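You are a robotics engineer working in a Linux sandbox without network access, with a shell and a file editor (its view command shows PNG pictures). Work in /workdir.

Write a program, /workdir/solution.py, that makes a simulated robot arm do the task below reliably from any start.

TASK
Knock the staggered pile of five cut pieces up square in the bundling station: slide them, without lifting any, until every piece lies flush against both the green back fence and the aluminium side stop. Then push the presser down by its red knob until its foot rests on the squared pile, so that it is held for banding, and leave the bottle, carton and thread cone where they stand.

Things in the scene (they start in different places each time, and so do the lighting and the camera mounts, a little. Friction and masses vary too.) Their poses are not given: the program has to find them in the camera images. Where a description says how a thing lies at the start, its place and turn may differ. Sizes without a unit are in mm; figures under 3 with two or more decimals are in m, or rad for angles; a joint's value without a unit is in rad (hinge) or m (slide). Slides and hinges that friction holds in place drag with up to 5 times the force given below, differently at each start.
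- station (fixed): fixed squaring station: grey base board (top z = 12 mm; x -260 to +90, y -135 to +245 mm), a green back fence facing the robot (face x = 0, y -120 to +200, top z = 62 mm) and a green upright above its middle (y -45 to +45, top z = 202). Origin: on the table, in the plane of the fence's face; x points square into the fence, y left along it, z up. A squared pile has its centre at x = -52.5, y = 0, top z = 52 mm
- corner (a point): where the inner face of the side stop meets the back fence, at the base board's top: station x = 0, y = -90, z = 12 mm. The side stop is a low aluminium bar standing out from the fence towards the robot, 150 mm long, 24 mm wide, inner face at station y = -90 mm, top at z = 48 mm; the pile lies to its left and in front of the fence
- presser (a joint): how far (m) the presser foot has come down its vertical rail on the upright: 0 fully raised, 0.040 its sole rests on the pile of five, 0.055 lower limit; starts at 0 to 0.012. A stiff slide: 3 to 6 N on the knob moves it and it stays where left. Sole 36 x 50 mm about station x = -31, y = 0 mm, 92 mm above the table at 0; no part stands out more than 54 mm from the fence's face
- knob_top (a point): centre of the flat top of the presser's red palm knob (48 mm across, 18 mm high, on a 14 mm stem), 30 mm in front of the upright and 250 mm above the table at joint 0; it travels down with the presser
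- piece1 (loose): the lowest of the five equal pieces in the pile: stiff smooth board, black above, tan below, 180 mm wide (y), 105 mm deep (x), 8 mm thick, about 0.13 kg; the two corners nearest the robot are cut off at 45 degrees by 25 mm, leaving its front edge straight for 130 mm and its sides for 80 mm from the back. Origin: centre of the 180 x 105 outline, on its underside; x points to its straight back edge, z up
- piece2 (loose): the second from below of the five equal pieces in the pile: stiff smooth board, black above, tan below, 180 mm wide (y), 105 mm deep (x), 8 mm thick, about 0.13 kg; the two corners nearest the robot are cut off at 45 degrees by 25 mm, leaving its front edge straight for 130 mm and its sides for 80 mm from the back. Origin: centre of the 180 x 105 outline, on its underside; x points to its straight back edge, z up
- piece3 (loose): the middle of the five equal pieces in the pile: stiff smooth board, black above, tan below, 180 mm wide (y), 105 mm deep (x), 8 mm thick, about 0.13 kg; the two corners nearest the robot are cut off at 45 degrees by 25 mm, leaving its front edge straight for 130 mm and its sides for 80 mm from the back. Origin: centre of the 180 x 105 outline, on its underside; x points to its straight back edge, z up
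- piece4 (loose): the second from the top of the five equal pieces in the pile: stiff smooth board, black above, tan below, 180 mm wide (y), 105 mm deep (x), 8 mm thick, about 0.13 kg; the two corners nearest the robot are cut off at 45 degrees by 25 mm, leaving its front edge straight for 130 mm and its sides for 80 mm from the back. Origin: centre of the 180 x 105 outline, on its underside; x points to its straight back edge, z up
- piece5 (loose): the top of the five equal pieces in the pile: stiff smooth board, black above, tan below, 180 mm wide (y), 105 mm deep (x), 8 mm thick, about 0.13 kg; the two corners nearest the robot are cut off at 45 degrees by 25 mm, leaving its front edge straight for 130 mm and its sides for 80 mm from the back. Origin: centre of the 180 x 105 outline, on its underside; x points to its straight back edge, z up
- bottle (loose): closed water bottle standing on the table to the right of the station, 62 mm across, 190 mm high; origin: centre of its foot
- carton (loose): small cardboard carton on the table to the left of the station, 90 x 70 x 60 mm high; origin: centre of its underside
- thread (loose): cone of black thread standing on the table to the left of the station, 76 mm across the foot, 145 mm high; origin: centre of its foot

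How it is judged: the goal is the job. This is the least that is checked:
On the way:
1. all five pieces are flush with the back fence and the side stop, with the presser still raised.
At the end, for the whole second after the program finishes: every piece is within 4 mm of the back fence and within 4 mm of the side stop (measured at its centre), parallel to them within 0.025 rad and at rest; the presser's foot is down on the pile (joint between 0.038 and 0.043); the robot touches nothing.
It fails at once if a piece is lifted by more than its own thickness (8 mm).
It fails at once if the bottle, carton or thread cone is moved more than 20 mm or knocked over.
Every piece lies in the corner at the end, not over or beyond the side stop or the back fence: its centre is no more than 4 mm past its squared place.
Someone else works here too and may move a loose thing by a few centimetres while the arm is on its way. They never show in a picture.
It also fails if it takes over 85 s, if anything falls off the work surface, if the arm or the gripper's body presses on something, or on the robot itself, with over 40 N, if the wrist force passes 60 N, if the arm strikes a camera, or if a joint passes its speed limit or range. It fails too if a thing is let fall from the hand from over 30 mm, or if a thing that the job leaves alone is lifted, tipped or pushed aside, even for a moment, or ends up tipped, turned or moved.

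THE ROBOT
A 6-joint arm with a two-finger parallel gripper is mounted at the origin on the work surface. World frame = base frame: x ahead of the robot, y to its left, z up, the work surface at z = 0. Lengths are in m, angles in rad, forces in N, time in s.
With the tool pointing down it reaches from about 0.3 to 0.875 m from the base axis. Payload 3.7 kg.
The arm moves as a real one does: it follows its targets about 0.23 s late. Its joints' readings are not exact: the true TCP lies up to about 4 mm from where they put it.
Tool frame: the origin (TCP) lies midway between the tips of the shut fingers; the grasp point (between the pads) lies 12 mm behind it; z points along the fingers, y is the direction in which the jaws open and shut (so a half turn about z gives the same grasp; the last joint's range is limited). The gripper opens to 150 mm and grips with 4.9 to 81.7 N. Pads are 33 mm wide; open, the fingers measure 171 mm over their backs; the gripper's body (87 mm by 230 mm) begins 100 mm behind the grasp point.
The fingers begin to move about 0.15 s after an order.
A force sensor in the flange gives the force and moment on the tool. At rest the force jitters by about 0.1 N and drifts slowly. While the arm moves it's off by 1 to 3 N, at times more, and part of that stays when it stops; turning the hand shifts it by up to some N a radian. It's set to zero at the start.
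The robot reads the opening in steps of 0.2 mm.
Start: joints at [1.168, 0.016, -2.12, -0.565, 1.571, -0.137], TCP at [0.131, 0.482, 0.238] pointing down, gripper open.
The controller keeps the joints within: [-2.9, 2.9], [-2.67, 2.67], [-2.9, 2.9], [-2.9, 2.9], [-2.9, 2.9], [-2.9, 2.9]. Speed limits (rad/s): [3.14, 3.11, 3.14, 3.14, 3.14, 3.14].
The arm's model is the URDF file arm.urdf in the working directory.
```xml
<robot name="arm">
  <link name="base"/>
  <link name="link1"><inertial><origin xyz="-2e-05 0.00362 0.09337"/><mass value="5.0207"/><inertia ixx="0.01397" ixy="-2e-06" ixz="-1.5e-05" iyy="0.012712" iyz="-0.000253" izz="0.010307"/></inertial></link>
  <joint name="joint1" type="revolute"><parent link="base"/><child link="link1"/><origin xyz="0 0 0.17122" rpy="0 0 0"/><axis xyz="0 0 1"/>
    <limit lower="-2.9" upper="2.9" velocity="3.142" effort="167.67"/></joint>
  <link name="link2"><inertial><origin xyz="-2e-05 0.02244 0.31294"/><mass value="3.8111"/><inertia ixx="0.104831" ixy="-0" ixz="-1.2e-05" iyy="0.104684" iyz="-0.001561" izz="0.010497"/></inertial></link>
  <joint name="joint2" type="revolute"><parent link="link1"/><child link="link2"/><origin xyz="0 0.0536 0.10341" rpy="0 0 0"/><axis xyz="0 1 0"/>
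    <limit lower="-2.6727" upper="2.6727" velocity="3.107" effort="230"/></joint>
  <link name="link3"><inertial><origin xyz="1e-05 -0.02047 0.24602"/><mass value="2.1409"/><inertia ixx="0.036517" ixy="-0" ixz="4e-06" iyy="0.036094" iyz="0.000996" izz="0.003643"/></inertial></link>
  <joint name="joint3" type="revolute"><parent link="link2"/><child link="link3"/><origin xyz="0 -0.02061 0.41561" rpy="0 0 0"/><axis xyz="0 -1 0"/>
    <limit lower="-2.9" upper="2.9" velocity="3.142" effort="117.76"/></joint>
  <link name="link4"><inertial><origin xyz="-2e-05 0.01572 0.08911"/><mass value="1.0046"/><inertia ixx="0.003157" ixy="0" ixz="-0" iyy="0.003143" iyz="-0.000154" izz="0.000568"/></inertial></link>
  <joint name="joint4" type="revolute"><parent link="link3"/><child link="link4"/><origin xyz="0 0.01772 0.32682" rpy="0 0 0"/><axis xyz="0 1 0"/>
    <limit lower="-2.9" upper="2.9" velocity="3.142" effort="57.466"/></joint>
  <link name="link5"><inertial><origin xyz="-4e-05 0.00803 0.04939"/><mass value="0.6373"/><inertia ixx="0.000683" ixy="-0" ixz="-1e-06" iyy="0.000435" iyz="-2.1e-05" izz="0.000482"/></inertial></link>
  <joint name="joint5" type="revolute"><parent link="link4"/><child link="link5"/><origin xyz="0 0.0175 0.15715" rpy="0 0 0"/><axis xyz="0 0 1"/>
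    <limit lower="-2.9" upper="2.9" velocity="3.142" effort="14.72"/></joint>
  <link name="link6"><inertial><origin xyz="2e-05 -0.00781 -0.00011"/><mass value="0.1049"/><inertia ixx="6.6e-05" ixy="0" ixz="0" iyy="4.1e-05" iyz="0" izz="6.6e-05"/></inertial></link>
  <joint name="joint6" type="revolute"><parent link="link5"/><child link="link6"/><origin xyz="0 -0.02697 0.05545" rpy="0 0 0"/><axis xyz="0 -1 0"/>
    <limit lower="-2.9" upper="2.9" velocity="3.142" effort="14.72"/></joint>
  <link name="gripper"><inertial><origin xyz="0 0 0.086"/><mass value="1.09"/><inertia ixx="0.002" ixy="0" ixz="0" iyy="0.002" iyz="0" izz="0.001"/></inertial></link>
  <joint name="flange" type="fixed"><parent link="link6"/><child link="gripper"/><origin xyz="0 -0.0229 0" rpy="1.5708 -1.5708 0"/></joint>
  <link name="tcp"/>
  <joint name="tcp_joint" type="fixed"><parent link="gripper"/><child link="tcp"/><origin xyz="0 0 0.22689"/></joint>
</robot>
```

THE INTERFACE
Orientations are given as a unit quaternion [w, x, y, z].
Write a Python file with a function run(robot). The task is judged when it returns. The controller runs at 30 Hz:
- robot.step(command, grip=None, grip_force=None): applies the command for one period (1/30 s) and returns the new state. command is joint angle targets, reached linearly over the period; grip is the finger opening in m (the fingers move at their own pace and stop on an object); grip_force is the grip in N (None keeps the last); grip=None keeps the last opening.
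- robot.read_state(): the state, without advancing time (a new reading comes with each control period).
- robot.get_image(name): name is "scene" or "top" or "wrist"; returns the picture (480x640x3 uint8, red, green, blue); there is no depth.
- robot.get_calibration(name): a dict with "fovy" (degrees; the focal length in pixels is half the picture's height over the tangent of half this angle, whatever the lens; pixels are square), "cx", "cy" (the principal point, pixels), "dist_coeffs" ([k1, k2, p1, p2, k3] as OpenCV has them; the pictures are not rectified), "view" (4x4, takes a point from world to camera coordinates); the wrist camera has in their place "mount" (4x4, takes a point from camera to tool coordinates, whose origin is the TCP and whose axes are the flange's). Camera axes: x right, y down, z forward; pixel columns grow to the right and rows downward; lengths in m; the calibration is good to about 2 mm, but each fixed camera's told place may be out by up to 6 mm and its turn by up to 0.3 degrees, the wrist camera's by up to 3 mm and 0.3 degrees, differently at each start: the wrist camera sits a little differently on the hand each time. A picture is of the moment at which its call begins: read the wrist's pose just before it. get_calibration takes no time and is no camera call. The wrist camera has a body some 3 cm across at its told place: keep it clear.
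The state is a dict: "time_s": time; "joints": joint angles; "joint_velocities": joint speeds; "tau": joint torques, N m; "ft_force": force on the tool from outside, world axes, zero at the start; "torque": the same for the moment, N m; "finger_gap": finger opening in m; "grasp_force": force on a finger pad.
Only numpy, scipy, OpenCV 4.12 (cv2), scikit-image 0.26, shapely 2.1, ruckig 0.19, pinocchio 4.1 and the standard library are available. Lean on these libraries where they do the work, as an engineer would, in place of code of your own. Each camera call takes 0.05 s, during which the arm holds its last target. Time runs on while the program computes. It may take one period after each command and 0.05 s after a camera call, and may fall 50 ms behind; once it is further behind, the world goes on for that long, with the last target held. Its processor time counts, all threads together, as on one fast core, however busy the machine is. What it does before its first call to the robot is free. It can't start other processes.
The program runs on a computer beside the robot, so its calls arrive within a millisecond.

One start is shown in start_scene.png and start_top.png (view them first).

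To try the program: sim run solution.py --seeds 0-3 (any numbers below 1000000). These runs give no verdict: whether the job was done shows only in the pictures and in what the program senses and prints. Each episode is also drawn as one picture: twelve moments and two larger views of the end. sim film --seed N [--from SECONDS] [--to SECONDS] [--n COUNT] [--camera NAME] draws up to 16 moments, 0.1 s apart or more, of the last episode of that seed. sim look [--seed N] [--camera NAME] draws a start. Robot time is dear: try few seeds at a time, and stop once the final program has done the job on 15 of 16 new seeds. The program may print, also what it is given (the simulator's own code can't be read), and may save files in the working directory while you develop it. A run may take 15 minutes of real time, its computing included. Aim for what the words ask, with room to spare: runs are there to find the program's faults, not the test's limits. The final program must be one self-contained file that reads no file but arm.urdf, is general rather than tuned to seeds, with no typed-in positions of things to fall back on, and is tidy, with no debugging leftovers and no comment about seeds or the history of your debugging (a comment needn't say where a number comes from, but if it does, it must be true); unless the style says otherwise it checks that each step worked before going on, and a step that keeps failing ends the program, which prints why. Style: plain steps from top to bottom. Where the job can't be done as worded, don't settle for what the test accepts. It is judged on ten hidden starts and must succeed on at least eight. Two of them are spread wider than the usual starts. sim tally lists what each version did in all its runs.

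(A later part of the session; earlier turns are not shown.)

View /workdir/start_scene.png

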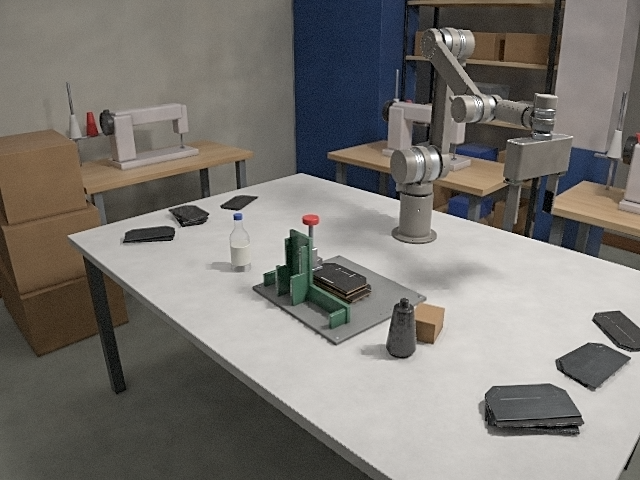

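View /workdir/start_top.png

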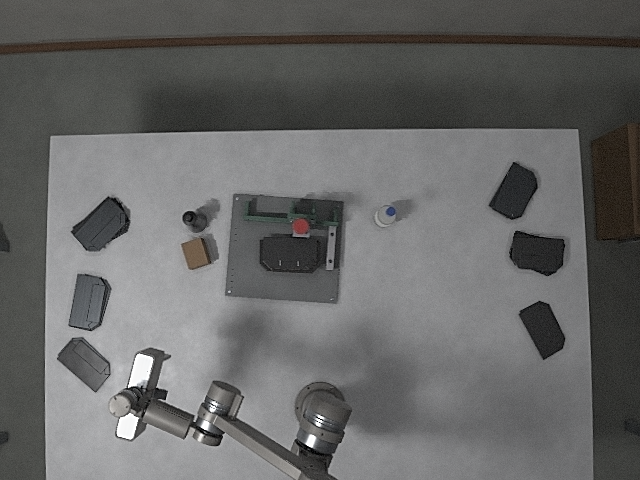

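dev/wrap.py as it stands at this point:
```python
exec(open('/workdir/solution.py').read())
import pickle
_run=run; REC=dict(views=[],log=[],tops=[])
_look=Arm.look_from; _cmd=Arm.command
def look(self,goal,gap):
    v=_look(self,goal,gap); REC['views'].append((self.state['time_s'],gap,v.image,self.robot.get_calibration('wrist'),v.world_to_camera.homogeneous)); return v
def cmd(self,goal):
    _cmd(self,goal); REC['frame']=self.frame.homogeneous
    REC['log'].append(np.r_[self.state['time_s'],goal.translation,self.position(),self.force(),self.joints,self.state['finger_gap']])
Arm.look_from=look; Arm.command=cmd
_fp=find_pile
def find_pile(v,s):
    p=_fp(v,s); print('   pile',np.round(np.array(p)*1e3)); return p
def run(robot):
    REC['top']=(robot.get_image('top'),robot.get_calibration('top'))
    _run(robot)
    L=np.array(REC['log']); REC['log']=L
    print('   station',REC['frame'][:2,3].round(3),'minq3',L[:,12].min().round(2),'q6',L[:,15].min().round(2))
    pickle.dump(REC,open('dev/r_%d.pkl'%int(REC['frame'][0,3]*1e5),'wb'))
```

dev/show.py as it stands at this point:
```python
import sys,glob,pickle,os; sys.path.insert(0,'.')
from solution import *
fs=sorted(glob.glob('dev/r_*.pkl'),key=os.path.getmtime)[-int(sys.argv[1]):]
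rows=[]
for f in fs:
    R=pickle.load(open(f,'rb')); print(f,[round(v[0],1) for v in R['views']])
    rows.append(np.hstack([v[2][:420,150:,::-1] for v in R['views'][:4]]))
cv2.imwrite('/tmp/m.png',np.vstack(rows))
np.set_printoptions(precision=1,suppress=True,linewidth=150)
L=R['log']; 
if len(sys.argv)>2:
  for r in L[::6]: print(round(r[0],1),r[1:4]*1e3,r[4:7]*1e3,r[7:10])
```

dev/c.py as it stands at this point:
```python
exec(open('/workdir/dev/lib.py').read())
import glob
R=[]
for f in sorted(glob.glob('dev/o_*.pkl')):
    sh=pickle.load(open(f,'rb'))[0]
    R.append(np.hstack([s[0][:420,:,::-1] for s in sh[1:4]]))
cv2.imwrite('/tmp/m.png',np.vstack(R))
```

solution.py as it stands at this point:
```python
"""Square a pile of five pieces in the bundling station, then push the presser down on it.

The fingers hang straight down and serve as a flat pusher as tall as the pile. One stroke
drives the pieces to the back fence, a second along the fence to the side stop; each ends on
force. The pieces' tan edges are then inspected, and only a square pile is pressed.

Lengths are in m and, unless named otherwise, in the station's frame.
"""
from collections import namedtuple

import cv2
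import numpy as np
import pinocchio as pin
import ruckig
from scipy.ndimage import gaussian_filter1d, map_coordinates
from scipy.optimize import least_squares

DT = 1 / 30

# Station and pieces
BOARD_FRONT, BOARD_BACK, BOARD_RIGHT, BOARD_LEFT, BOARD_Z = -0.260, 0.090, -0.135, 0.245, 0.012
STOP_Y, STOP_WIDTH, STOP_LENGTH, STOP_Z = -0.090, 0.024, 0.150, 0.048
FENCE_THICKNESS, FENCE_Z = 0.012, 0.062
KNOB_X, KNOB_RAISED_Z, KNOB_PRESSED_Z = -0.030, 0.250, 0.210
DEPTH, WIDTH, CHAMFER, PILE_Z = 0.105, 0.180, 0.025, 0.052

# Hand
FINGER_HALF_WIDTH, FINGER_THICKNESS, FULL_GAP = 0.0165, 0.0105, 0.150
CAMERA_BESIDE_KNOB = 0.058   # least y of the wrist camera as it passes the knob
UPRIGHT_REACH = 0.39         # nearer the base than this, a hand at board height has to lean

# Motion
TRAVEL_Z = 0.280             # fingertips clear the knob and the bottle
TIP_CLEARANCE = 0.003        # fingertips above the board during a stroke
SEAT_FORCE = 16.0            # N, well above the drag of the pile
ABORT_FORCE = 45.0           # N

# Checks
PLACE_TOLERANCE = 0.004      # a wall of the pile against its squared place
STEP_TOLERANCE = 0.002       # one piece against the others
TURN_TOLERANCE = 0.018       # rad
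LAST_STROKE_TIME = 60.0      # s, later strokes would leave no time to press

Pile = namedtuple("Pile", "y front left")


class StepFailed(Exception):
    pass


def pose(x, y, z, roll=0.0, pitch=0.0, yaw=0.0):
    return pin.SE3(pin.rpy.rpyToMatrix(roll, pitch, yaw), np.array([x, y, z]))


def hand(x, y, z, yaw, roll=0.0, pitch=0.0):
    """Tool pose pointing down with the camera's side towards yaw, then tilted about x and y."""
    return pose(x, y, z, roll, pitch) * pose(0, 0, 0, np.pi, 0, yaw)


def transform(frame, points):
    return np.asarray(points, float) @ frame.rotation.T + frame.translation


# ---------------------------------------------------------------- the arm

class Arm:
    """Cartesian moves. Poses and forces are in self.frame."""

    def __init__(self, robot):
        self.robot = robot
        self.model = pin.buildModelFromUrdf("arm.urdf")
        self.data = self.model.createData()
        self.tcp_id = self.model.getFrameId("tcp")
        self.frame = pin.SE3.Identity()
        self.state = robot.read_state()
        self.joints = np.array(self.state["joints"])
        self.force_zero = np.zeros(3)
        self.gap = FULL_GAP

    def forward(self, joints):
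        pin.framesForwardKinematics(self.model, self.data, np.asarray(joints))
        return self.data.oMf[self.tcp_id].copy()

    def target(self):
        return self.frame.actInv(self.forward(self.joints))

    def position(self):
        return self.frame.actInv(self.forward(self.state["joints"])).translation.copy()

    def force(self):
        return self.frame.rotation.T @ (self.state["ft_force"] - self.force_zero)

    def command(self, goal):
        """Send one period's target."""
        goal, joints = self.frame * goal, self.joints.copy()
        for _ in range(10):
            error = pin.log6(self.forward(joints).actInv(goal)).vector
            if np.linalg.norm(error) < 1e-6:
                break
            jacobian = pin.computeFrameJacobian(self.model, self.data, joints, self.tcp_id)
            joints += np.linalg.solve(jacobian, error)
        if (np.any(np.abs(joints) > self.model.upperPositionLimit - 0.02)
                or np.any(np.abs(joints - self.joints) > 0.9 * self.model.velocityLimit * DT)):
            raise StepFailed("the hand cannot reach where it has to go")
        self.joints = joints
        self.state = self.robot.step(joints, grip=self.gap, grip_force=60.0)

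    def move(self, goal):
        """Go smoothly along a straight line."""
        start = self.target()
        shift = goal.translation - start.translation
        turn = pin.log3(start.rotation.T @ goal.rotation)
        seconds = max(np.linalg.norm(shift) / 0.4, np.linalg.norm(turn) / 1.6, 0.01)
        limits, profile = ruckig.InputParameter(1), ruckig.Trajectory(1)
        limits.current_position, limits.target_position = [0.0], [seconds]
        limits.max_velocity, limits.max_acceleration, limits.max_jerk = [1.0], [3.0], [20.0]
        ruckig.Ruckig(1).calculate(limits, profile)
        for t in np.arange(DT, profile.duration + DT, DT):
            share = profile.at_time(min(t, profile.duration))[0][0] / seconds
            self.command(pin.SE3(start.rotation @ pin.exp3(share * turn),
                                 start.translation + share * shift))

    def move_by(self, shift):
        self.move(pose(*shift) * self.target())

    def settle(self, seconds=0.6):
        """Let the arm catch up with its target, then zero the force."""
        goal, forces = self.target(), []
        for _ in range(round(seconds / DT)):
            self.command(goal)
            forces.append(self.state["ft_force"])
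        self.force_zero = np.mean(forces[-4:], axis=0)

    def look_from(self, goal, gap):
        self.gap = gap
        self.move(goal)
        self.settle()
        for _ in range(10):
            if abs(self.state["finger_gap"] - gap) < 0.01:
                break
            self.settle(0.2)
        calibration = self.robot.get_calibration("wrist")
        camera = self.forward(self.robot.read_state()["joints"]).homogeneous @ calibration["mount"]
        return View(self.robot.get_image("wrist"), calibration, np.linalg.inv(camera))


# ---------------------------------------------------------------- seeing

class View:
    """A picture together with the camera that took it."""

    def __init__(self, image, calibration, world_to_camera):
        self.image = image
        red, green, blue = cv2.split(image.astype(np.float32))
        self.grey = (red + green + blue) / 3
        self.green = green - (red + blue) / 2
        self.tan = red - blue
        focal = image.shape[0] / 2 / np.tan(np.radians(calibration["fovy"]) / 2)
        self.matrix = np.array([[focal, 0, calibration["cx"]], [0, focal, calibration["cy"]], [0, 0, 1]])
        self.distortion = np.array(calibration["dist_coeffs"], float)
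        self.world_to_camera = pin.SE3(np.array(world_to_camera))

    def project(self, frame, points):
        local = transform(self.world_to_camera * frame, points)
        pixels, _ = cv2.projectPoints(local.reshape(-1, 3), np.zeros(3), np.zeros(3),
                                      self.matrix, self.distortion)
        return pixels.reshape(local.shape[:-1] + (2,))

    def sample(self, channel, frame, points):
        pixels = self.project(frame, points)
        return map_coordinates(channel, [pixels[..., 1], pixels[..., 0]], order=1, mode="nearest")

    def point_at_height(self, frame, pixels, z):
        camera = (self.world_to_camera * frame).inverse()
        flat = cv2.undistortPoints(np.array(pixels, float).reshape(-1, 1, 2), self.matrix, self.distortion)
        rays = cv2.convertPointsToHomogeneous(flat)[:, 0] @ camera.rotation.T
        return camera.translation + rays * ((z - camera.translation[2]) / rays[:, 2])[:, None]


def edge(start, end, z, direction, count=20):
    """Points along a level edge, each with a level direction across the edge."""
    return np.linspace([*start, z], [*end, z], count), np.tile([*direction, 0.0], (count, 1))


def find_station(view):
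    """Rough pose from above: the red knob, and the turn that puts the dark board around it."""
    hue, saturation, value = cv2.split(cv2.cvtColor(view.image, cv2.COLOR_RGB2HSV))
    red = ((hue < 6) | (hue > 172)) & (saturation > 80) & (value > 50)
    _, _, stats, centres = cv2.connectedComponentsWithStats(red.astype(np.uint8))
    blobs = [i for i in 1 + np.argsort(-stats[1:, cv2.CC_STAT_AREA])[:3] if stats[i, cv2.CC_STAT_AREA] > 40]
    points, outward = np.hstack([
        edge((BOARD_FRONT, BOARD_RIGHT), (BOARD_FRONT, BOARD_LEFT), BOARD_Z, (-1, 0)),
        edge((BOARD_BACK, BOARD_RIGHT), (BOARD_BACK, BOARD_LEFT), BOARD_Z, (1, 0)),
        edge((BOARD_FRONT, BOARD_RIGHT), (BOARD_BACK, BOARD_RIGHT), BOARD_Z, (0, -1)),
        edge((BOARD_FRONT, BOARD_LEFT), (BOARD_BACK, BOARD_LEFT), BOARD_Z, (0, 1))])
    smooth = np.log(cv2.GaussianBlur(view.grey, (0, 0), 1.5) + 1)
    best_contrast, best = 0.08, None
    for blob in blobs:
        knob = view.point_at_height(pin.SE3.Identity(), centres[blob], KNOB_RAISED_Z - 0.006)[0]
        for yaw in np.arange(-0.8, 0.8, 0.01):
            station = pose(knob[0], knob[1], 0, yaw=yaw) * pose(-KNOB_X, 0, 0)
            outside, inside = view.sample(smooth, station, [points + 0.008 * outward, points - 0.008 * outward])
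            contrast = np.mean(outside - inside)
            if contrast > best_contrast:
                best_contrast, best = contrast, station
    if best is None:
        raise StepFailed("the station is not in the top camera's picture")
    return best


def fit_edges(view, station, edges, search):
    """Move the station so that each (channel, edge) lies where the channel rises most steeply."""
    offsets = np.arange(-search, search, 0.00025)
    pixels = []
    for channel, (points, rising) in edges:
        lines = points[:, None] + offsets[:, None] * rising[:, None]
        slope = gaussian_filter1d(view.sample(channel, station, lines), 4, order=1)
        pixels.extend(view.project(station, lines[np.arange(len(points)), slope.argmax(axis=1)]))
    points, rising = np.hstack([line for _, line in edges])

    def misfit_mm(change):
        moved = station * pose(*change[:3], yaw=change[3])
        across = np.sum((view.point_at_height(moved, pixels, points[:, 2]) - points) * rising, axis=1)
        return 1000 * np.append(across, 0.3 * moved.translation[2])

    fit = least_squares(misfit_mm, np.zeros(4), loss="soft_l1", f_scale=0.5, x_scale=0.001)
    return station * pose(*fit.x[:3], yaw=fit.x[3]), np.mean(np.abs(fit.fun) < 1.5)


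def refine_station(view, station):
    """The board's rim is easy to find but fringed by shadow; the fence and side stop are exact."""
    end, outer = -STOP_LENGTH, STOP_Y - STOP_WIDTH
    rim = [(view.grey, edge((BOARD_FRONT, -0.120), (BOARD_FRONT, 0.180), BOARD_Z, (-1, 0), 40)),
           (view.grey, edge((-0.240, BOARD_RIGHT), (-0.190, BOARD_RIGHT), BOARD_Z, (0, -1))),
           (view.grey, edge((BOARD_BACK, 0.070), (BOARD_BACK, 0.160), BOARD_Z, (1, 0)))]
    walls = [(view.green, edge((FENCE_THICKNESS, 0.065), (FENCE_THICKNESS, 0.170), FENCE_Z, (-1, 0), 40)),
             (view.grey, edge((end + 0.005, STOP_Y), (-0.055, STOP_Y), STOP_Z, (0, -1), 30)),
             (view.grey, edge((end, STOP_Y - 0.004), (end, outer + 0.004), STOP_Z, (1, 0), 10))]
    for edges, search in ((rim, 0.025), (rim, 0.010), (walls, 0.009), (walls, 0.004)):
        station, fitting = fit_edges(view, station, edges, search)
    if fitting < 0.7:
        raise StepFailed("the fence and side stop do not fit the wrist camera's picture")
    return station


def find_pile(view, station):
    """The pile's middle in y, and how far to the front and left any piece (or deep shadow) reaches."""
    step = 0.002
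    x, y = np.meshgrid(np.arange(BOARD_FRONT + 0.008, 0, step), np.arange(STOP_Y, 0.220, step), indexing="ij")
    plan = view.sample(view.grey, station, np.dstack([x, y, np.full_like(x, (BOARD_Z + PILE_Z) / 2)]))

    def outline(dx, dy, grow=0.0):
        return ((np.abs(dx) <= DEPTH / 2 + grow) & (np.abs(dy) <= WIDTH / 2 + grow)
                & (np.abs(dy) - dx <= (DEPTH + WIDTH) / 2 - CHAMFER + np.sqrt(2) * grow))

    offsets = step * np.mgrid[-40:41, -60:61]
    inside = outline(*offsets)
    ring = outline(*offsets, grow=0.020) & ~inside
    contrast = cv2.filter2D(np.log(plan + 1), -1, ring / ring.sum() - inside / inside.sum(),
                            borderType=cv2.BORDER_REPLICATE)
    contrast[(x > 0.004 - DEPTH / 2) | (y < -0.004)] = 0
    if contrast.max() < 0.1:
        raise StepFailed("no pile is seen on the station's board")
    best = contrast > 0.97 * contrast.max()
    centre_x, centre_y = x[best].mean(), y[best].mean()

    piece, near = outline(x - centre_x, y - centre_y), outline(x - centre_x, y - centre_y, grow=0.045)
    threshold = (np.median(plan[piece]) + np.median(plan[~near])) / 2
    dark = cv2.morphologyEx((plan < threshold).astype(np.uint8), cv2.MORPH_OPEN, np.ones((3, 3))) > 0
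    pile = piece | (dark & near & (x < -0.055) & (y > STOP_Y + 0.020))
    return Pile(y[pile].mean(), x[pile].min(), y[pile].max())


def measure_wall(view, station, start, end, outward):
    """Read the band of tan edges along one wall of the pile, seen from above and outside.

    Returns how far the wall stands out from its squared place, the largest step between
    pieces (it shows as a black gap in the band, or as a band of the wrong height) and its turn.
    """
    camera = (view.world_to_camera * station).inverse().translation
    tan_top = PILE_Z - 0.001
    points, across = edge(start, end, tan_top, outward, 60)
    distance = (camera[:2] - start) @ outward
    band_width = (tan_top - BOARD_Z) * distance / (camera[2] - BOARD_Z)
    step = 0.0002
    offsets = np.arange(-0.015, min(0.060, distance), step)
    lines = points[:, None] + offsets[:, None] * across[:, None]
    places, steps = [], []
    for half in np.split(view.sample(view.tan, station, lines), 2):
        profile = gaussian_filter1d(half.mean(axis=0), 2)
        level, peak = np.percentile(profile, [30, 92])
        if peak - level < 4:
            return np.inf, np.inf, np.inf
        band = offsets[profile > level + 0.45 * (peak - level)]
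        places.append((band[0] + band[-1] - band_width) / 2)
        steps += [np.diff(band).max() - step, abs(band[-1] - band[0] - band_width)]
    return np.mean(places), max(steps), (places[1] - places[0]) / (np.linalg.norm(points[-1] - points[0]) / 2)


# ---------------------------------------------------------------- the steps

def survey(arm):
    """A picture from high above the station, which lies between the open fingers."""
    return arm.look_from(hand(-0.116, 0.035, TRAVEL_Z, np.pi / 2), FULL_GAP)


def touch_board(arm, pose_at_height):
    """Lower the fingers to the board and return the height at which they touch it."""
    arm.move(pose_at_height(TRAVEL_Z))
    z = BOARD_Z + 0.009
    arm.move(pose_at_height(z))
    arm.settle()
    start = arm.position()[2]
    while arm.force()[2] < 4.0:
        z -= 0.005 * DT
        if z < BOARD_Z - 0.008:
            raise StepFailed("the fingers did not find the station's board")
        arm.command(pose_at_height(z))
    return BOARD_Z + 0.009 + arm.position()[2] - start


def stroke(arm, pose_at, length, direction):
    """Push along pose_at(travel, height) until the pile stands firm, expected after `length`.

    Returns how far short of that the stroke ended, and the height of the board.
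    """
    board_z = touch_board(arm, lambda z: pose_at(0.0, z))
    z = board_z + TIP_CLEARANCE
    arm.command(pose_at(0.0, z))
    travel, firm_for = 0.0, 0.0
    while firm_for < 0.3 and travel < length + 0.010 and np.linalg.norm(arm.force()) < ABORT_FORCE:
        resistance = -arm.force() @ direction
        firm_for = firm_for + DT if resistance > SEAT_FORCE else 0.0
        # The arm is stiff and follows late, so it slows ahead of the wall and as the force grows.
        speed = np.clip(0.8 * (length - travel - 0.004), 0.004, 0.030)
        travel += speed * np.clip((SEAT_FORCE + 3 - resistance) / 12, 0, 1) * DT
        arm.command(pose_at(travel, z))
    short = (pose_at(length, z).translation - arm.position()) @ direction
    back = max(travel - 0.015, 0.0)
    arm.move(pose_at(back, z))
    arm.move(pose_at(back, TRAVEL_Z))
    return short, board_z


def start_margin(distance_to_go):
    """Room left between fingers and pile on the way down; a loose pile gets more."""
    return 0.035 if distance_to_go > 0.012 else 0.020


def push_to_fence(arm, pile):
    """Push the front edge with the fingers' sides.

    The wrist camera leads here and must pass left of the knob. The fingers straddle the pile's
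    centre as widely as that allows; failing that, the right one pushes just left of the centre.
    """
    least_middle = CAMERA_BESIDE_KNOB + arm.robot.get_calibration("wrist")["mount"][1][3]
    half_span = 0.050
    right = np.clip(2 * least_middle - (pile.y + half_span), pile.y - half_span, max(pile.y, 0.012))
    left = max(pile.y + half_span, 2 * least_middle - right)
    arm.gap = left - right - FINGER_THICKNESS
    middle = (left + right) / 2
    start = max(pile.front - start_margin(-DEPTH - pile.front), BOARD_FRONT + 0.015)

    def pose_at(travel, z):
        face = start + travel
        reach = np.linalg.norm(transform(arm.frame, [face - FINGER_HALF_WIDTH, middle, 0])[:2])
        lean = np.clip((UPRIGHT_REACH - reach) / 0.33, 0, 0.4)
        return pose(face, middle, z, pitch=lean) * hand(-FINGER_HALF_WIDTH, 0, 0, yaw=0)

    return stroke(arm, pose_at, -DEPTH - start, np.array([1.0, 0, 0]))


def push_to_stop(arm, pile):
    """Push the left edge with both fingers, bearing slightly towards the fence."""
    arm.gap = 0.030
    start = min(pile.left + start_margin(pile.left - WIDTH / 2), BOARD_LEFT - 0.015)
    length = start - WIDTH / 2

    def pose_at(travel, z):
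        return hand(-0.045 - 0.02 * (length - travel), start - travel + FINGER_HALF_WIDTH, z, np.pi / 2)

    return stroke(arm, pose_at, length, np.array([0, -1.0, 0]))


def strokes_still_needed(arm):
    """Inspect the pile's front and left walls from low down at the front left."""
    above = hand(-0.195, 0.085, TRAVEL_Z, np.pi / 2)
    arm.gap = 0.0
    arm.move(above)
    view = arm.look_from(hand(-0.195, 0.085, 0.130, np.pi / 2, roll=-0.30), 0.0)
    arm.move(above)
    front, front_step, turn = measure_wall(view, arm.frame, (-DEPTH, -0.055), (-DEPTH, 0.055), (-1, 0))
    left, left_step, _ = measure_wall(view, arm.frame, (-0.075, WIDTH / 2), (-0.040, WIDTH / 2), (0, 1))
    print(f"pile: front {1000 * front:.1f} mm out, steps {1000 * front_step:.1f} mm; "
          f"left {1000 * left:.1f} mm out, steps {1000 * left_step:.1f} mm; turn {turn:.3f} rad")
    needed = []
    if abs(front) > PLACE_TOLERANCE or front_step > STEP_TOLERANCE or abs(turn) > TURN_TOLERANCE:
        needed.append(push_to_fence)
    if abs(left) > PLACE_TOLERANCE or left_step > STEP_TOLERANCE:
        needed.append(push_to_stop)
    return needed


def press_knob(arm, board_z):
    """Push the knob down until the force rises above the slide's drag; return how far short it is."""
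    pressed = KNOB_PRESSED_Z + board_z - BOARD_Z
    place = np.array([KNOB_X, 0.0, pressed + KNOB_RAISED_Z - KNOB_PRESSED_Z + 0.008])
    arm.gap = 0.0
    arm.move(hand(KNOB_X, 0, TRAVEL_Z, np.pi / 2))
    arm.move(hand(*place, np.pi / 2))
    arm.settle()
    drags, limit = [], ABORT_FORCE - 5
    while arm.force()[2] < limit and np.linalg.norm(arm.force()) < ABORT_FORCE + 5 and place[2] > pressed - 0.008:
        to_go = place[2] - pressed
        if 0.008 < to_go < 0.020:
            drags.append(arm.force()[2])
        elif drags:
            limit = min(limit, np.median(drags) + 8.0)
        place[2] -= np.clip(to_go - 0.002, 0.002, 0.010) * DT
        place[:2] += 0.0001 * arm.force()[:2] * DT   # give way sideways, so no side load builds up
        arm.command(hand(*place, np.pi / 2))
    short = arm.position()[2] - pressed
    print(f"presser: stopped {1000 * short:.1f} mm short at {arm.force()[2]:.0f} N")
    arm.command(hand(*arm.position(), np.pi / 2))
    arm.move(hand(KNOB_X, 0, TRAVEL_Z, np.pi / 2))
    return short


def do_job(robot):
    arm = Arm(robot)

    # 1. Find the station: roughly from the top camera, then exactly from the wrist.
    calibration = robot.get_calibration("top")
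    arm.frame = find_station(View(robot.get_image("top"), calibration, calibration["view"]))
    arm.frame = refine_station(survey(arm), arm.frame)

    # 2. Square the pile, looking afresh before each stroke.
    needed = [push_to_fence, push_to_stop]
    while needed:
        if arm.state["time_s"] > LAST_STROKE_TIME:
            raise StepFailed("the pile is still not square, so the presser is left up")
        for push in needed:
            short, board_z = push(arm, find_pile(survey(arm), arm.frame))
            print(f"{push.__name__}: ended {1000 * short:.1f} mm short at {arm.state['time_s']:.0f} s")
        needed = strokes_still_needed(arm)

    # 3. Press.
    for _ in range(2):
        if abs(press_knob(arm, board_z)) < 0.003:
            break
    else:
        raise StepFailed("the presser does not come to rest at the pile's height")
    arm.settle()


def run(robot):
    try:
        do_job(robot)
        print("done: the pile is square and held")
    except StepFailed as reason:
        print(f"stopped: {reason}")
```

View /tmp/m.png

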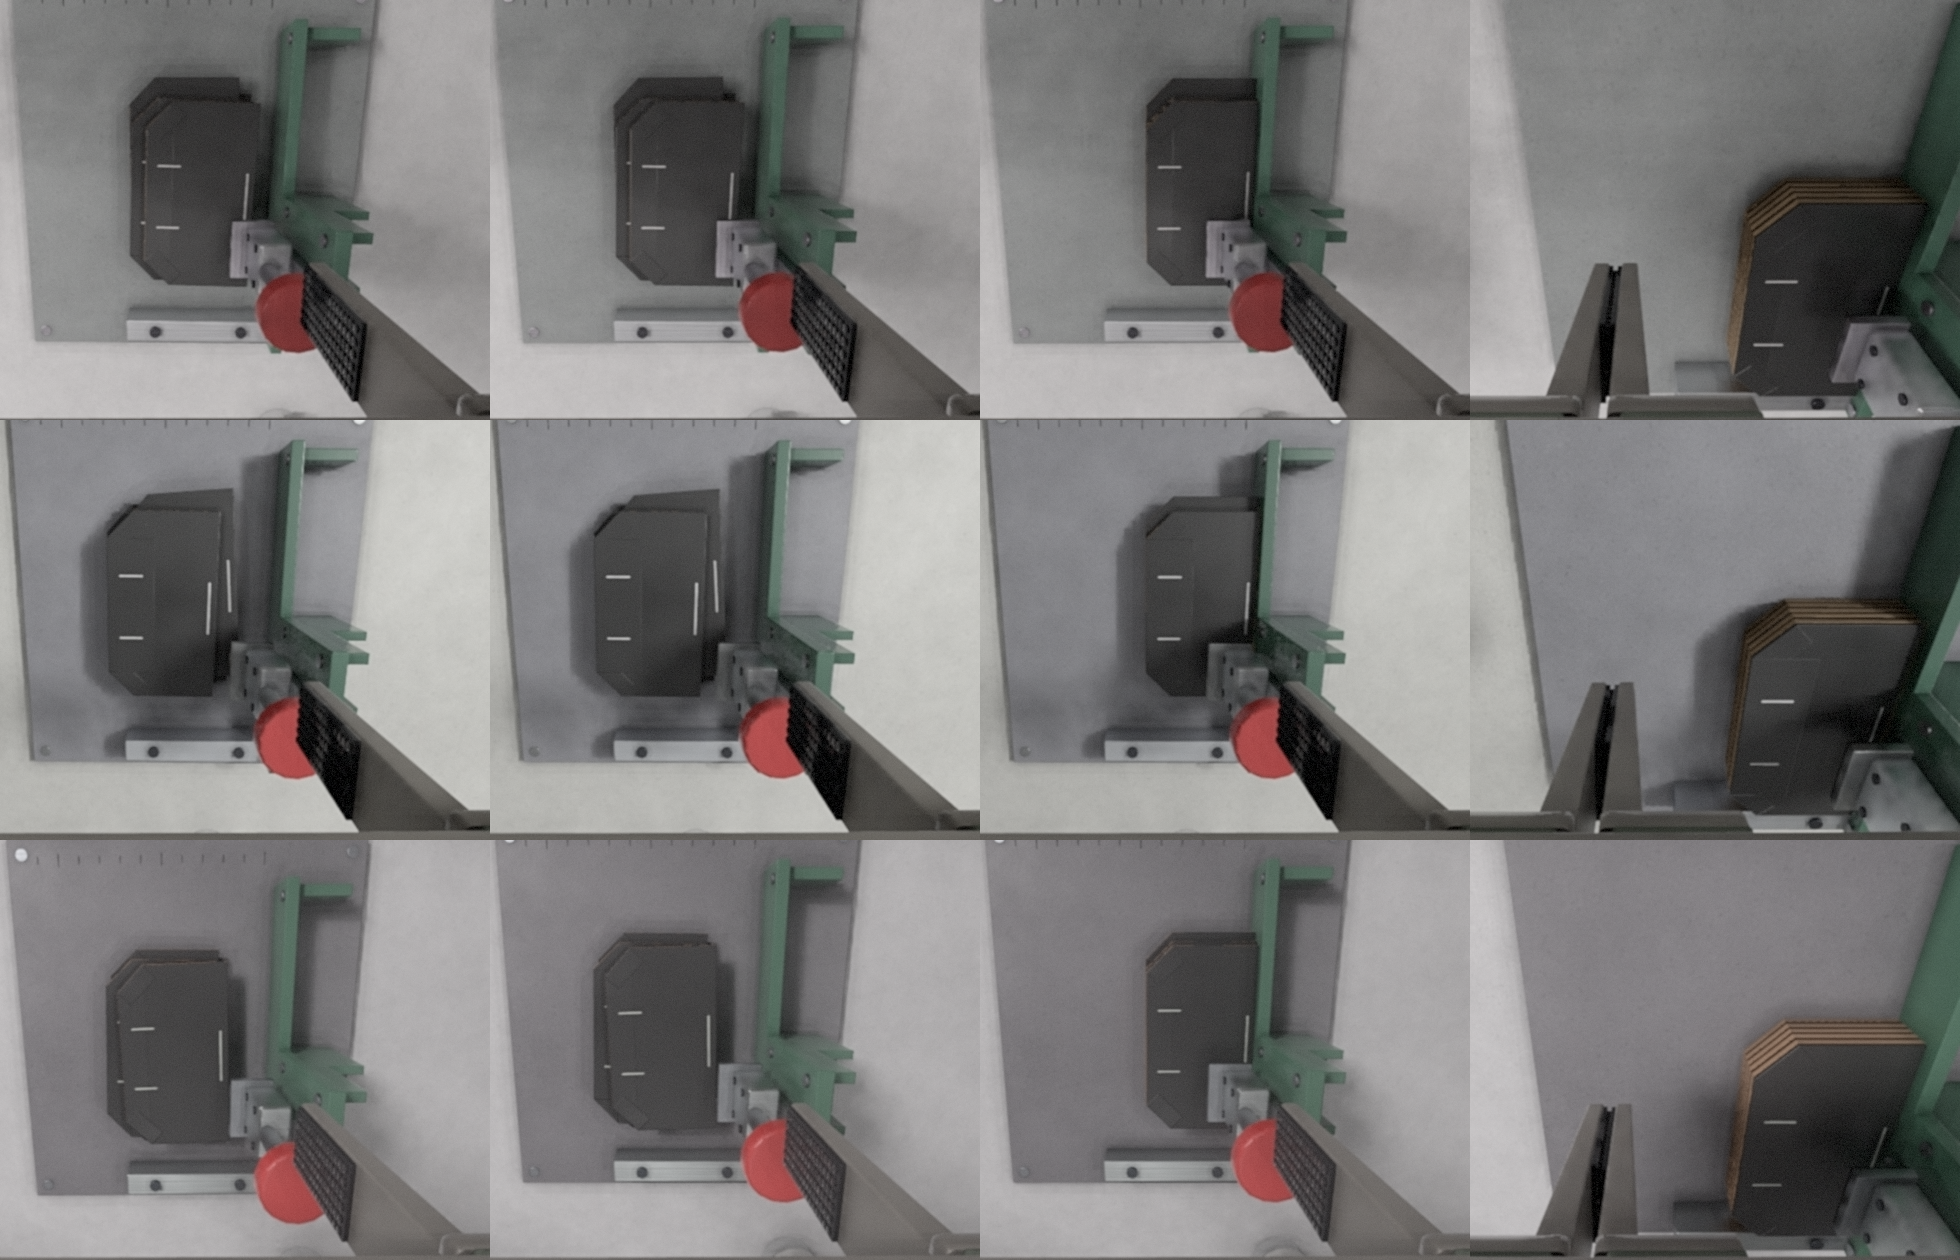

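```bash
cd /workdir; cat > dev/t4.py <<'E'
import sys,glob,pickle,os; sys.path.insert(0,'.')
from solution import *
np.set_printoptions(precision=1,suppress=True,linewidth=150)
def prof(v,S,ch,a,b,z,n,w=.006,N=6):
    p,d=edge(a,b,z,n,N*12); o=np.arange(-w,w,.0001); L=p[:,None]+o[:,None]*d[:,None]
    P=v.sample(ch,S,L).reshape(N,12,-1).mean(1)
    r=o[gaussian_filter1d(P,6,order=1).argmax(1)]*1e3
    return r, 'slope %.4f'%(np.polyfit(np.linalg.norm(p-p[0],axis=1).reshape(N,12).mean(1),r/1e3,1)[0])
for f in sorted(glob.glob('dev/r_*.pkl'),key=os.path.getmtime)[-int(sys.argv[1]):]:
    R=pickle.load(open(f,'rb')); S=pin.SE3(R['frame']); print(f)
    V=[View(v[2],v[3],v[4]) for v in R['views']]
    v=V[2]
    print(' survey rim  ',*prof(v,S,v.grey,(-.26,-.12),(-.26,.18),.012,(-1,0),.01))
    print(' survey fence',*prof(v,S,v.green,(.012,.065),(.012,.18),.062,(-1,0)))
    print(' survey stop ',*prof(v,S,v.grey,(-.145,-.09),(-.055,-.09),.048,(0,-1)))
    print(' survey pile ',*prof(v,S,v.grey,(-.105,0),(-.105,.09),.04,(-1,0)))
    v=V[3]
    print(' obl rim     ',*prof(v,S,v.grey,(-.26,.04),(-.26,.2),.012,(-1,0),.01))
    print(' obl in tan  ',*prof(v,S,v.tan,(-.105,-.055),(-.105,.055),.051,(-1,0)))
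    print(' obl in grey ',*prof(v,S,v.grey,(-.105,-.055),(-.105,.055),.051,(-1,0),.004))
    print(' obl out tan ',*prof(v,S,-v.tan,(-.105,-.055),(-.105,.055),.012,(-1,0)))
    print(' obl left in ',*prof(v,S,v.grey,(-.075,.09),(-.005,.09),.051,(0,1),.004))
E
python3 dev/t4.py 3
```

```text
dev/r_57122.pkl
 survey rim   [0.9 1.1 1.2 1.7 2.1 5.8] slope 0.0158
 survey fence [-0.1  0.   0.   0.   0.2  0.4] slope 0.0046
 survey stop  [-0.2  0.1  0.1  0.2  0.1  0.2] slope 0.0039
 survey pile  [0.4 0.5 0.6 0.7 0.7 1. ] slope 0.0069
 obl rim      [0.4 0.6 0.9 1.  1.5 3. ] slope 0.0167
 obl in tan   [-1.5 -1.1 -0.9 -0.8 -0.6 -0.6] slope 0.0094
 obl in grey  [-1.1 -0.9 -0.8 -0.5 -0.3 -0.3] slope 0.0094
 obl out tan  [-1.6 -1.7 -1.4 -1.3 -1.7 -1.2] slope 0.0032
 obl left in  [2.8 2.8 2.8 2.8 2.8 3. ] slope 0.0024
dev/r_58123.pkl
 survey rim   [5.1 5.  5.  4.9 4.6 4.6] slope -0.0021
 survey fence [ 0.   0.1  0.1 -0.1  0.1 -0.1] slope -0.0010
 survey stop  [-0.4 -0.2 -0.1  0.   0.1  0.2] slope 0.0075
 survey pile  [1.3 2.  2.  1.1 1.9 1.7] slope 0.0015
 obl rim      [5.8 5.8 5.7 5.8 5.7 5.7] slope -0.0007
 obl in tan   [1.8 2.1 2.3 2.2 2.1 2.2] slope 0.0029
 obl in grey  [2.6 2.6 2.8 2.8 3.  3. ] slope 0.0049
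 obl out tan  [-0.8 -0.6 -0.7 -0.6 -0.7 -0.8] slope -0.0003
 obl left in  [2.6 2.6 2.7 2.7 2.5 2.6] slope -0.0007
dev/r_61585.pkl
 survey rim   [0.8 0.8 0.9 1.  1.1 1.2] slope 0.0017
 survey fence [-0.1 -0.1  0.   0.   0.  -0.1] slope 0.0004
 survey stop  [-0.2 -0.2 -0.1 -0.1 -0.1 -0.1] slope 0.0015
 survey pile  [ 0.  -0.1  0.   0.3  0.2  0.5] slope 0.0069
 obl rim      [0.5 0.5 0.6 0.6 0.7 0.8] slope 0.0022
 obl in tan   [-0.1  0.   0.2  0.1  0.1  0.2] slope 0.0026
 obl in grey  [0.4 0.3 0.5 0.5 0.5 0.4] slope 0.0009
 obl out tan  [-1.1 -1.6 -1.  -0.9 -0.9 -0.6] slope 0.0072
 obl left in  [2.1 2.1 2.1 2.1 2.1 2.1] slope -0.0000
```

```bash
cd /workdir; cat > dev/t5.py <<'E'
import sys,glob,pickle,os; sys.path.insert(0,'.')
from solution import *
rows=[]
for f in sorted(glob.glob('dev/r_*.pkl'),key=os.path.getmtime)[-int(sys.argv[1]):]:
    R=pickle.load(open(f,'rb')); s=pin.SE3(R['frame'])
    for w in R['views']:
        if w[1]>0: continue
        v=View(*w[2:]); r=[]; cam=(v.world_to_camera*s).inverse().translation
        for a,b,n in (((-DEPTH,-.055),(-DEPTH,0),(-1,0)),((-DEPTH,0),(-DEPTH,.055),(-1,0)),((-.075,.09),(-.04,.09),(0,1))):
            bw=.039*((cam[:2]-a)@n)/(cam[2]-.012)
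            p,n=edge(a,b,.051,n,30); o=np.arange(-.01,.03,.0001); L=p[:,None]+o[:,None]*n[:,None]
            c=np.stack([v.sample(v.image[...,k].astype(float),s,L).mean(0) for k in (2,1,0)],1)
            t=np.tile(c,(200,1,1)).astype('u1').copy(); t[:30,100]=255; t[:30,100+int(bw*1e4)]=255; t[:4,::10]=255
            cv2.polylines(t,[np.c_[np.arange(400),200-c.mean(1)*1.2].astype(int)],False,(0,255,255))
            cv2.polylines(t,[np.c_[np.arange(400),170-(c[:,2]-c[:,0])*3].astype(int)],False,(0,0,255))
            t[:,-2:]=0; t[-2:]=0; r.append(t)
        u=v.project(s,np.array([-.085,.07,.04])).astype(int)
        r.append(cv2.resize(w[2][u[1]-35:u[1]+45,u[0]-50:u[0]+150,::-1],(500,200),interpolation=cv2.INTER_CUBIC))
        rows.append(np.hstack(r))
cv2.imwrite('/tmp/m.png',np.vstack(rows))
E
python3 dev/t5.py 3
```

View /tmp/m.png

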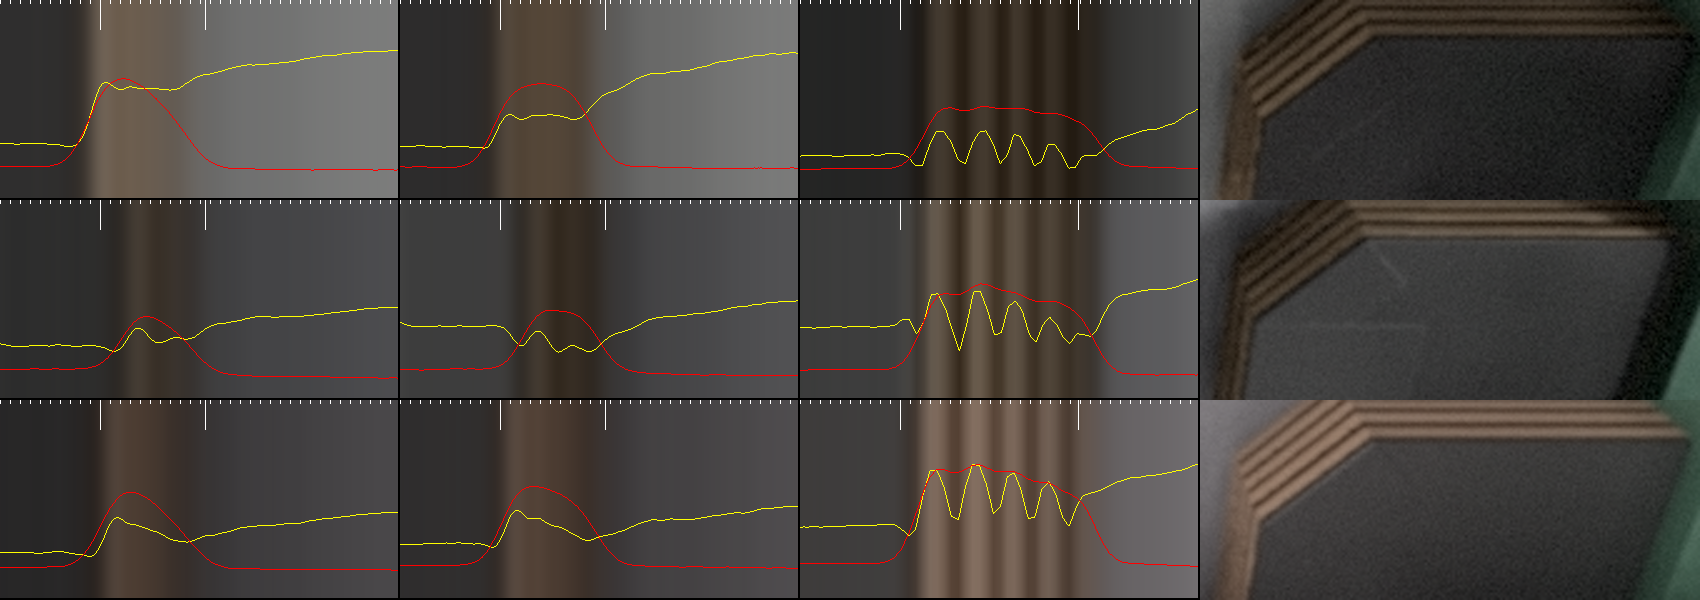

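```bash
cd /workdir; cat > dev/t6.py <<'E'
import sys,glob,pickle,os; sys.path.insert(0,'.')
from solution import *
rows=[]
for f in sorted(glob.glob('dev/r_*.pkl'),key=os.path.getmtime)[-int(sys.argv[1]):]:
    R=pickle.load(open(f,'rb')); s=pin.SE3(R['frame']); r=[]
    for w in R['views'][2:4]:
        v=View(*w[2:]); X,Y=np.meshgrid(np.arange(-.125,.025,.00025),np.arange(.17,-.07,-.0006))
        uv=v.project(s,np.dstack([X,Y,0*X+.052])).astype('f4'); o=cv2.remap(w[2],uv[...,0],uv[...,1],cv2.INTER_CUBIC)
        o=np.clip(o*1.8,0,255).astype('u1'); o[::12,80]=255; o[::12,500]=255; r.append(o[...,::-1])
    rows.append(np.vstack(r))
cv2.imwrite('/tmp/m.png',np.hstack(rows))
E
python3 dev/t6.py 3
```

View /tmp/m.png

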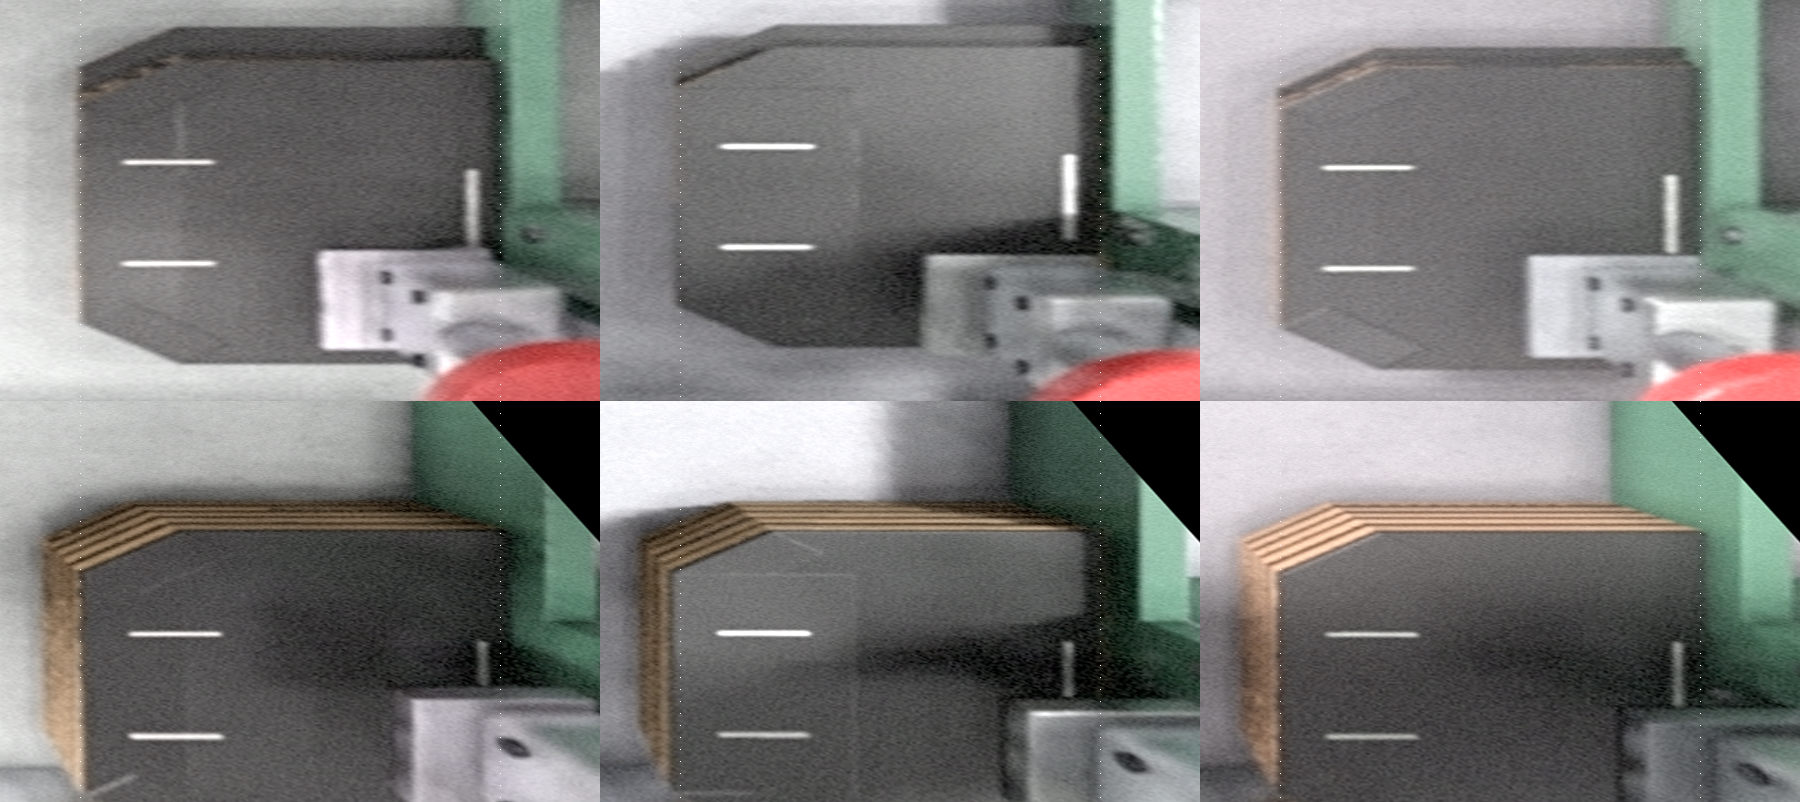

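```bash
cd /workdir; python3 - <<'E'
s=open('solution.py').read()
s=s.replace("""        level, peak = np.percentile(profile, [30, 92])
""","""        level, peak = np.median(profile), profile.max()
""").replace("level + 0.45 *","level + 0.35 *")
s=s.replace("STEP_TOLERANCE = 0.002 ","STEP_TOLERANCE = 0.003 ").replace("TURN_TOLERANCE = 0.018","TURN_TOLERANCE = 0.020")
s=s.replace("LAST_STROKE_TIME = 60.0 ","LAST_STROKE_TIME = 58.0 ")
s=s.replace("""One stroke
drives the pieces to the back fence, a second along the fence to the side stop; each ends on
force. The pieces' tan edges are then inspected, and only a square pile is pressed.""","""One stroke
drives the pieces to the back fence, a second along the fence to the side stop, and a third
seats any piece that the second drew off the fence; each ends on force. The pieces' tan edges
are then inspected, and only a square pile is pressed.""")
a=s.index('    needed = [push_to_fence, push_to_stop]'); b=s.index('    # 3. Press')
s=s[:a]+'''    needed = [push_to_fence, push_to_stop, push_to_fence]
    while needed:
        for push in needed:
            if arm.state["time_s"] > LAST_STROKE_TIME:
                raise StepFailed("the pile is still not square, so the presser is left up")
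            short, board_z = push(arm, find_pile(survey(arm), arm.frame))
            print(f"{push.__name__}: ended {1000 * short:.1f} mm short at {arm.state['time_s']:.0f} s")
        needed = strokes_still_needed(arm)

'''+s[b:]
a=s.index('    drags, limit = []'); b=s.index('    arm.command(hand(*arm.position()')
s=s[:a]+'''    drags, limit = [], ABORT_FORCE - 5
    while True:
        to_go, force = arm.position()[2] - pressed, arm.force()
        if force[2] > limit or np.linalg.norm(force) > ABORT_FORCE + 5 or to_go < -0.006:
            break
        if 0.008 < to_go < 0.020 and force[2] > 2.0:
            drags.append(force[2])
        elif drags and to_go <= 0.008:
            limit = min(limit, np.median(drags) + 8.0)
        place[2] -= np.clip(to_go - 0.002, 0.003, 0.012) * DT
        place[:2] += 0.0002 * force[:2] * DT   # give way sideways, so no side load builds up
        arm.command(hand(*place, np.pi / 2))
    print(f"presser: stopped {1000 * to_go:.1f} mm short at {force[2]:.0f} N")
'''+s[b:].replace("    return short\n","    return to_go\n",1)
open('solution.py','w').write(s)
E
cat > dev/t7.py <<'E'
import sys,glob,pickle,os; sys.path.insert(0,'.')
from solution import *
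np.set_printoptions(precision=1,suppress=True)
for f in sorted(glob.glob('dev/r_*.pkl'),key=os.path.getmtime):
    R=pickle.load(open(f,'rb')); s=pin.SE3(R['frame'])
    for w in R['views']:
        if w[1]==0:
            v=View(*w[2:]); print(f,np.array(measure_wall(v,s,(-DEPTH, -0.055), (-DEPTH, 0.055), (-1, 0)))*1e3,np.array(measure_wall(v,s,(-0.075, WIDTH / 2), (-0.040, WIDTH / 2), (0, 1)))*1e3)
E
python3 dev/t7.py; sim run dev/wrap.py --seeds 7,12,20,21; python3 dev/t5.py 4
```

View /tmp/m.png

```text
dev/r_57122.pkl [-1.5  0.5 18.2] [2.  0.4 0. ]
dev/r_58123.pkl [ 0.4  1.9 12.7] [  1.5   0.4 -17.1]
dev/r_61585.pkl [-0.9  0.7 10.9] [1.4 0.8 0. ]
seed 7: ran (63.75 s)
  peaks (forces smoothed over 0.04 s; joint_speed as a share of its limit): {'wrist_N': 27.34, 'joint_speed': 0.69}
  printed:
       pile [  45. -190.  162.]
    push_to_fence: ended 0.0 mm short at 19 s
       pile [  39. -148.  156.]
    push_to_stop: ended 3.7 mm short at 34 s
       pile [  -2. -148.   90.]
    push_to_fence: ended 0.1 mm short at 50 s
    pile: front -0.2 mm out, steps 0.5 mm; left 1.6 mm out, steps 0.2 mm; turn 0.009 rad
    presser: stopped 2.0 mm short at 18 N
    done: the pile is square and held
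       station [0.581 0.053] minq3 -2.75 q6 -1.49
seed 12: stopped at 9.23 s: the force at the wrist passed 60 N (9.23 s)
  peaks (forces smoothed over 0.04 s; joint_speed as a share of its limit): {'wrist_N': 60.24, 'joint_speed': 0.54}
  printed:
       pile [  54. -172.  172.]
seed 20: ran (62.52 s)
  peaks (forces smoothed over 0.04 s; joint_speed as a share of its limit): {'wrist_N': 27.04, 'joint_speed': 0.69}
  printed:
       pile [  38. -162.  144.]
    push_to_fence: ended -0.2 mm short at 18 s
       pile [  43. -110.  142.]
    push_to_stop: ended 3.7 mm short at 34 s
       pile [  17. -128.  110.]
    push_to_fence: ended -0.3 mm short at 49 s
    pile: front -0.8 mm out, steps 0.3 mm; left 1.9 mm out, steps 0.2 mm; turn 0.013 rad
    presser: stopped 2.0 mm short at 16 N
    done: the pile is square and held
       station [ 0.57  -0.044] minq3 -2.74 q6 -1.79
seed 21: ran (62.88 s)
  peaks (forces smoothed over 0.04 s; joint_speed as a share of its limit): {'wrist_N': 28.91, 'joint_speed': 0.7}
  printed:
       pile [  47. -178.  164.]
    push_to_fence: ended 1.9 mm short at 18 s
       pile [  47. -134.  164.]
    push_to_stop: ended 2.3 mm short at 34 s
       pile [  -2. -170.   90.]
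    push_to_fence: ended 1.8 mm short at 49 s
    pile: front -0.7 mm out, steps 1.1 mm; left 1.1 mm out, steps 0.4 mm; turn 0.016 rad
    presser: stopped 2.1 mm short at 18 N
    done: the pile is square and held
       station [0.571 0.032] minq3 -2.75 q6 -1.46
seed 7 drawn, picture: /workdir/pics/film_36_7.png
seed 12 drawn, picture: /workdir/pics/film_36_12.png
seed 20 drawn, picture: /workdir/pics/film_36_20.png
seed 21 drawn, picture: /workdir/pics/film_36_21.png
4 run
```

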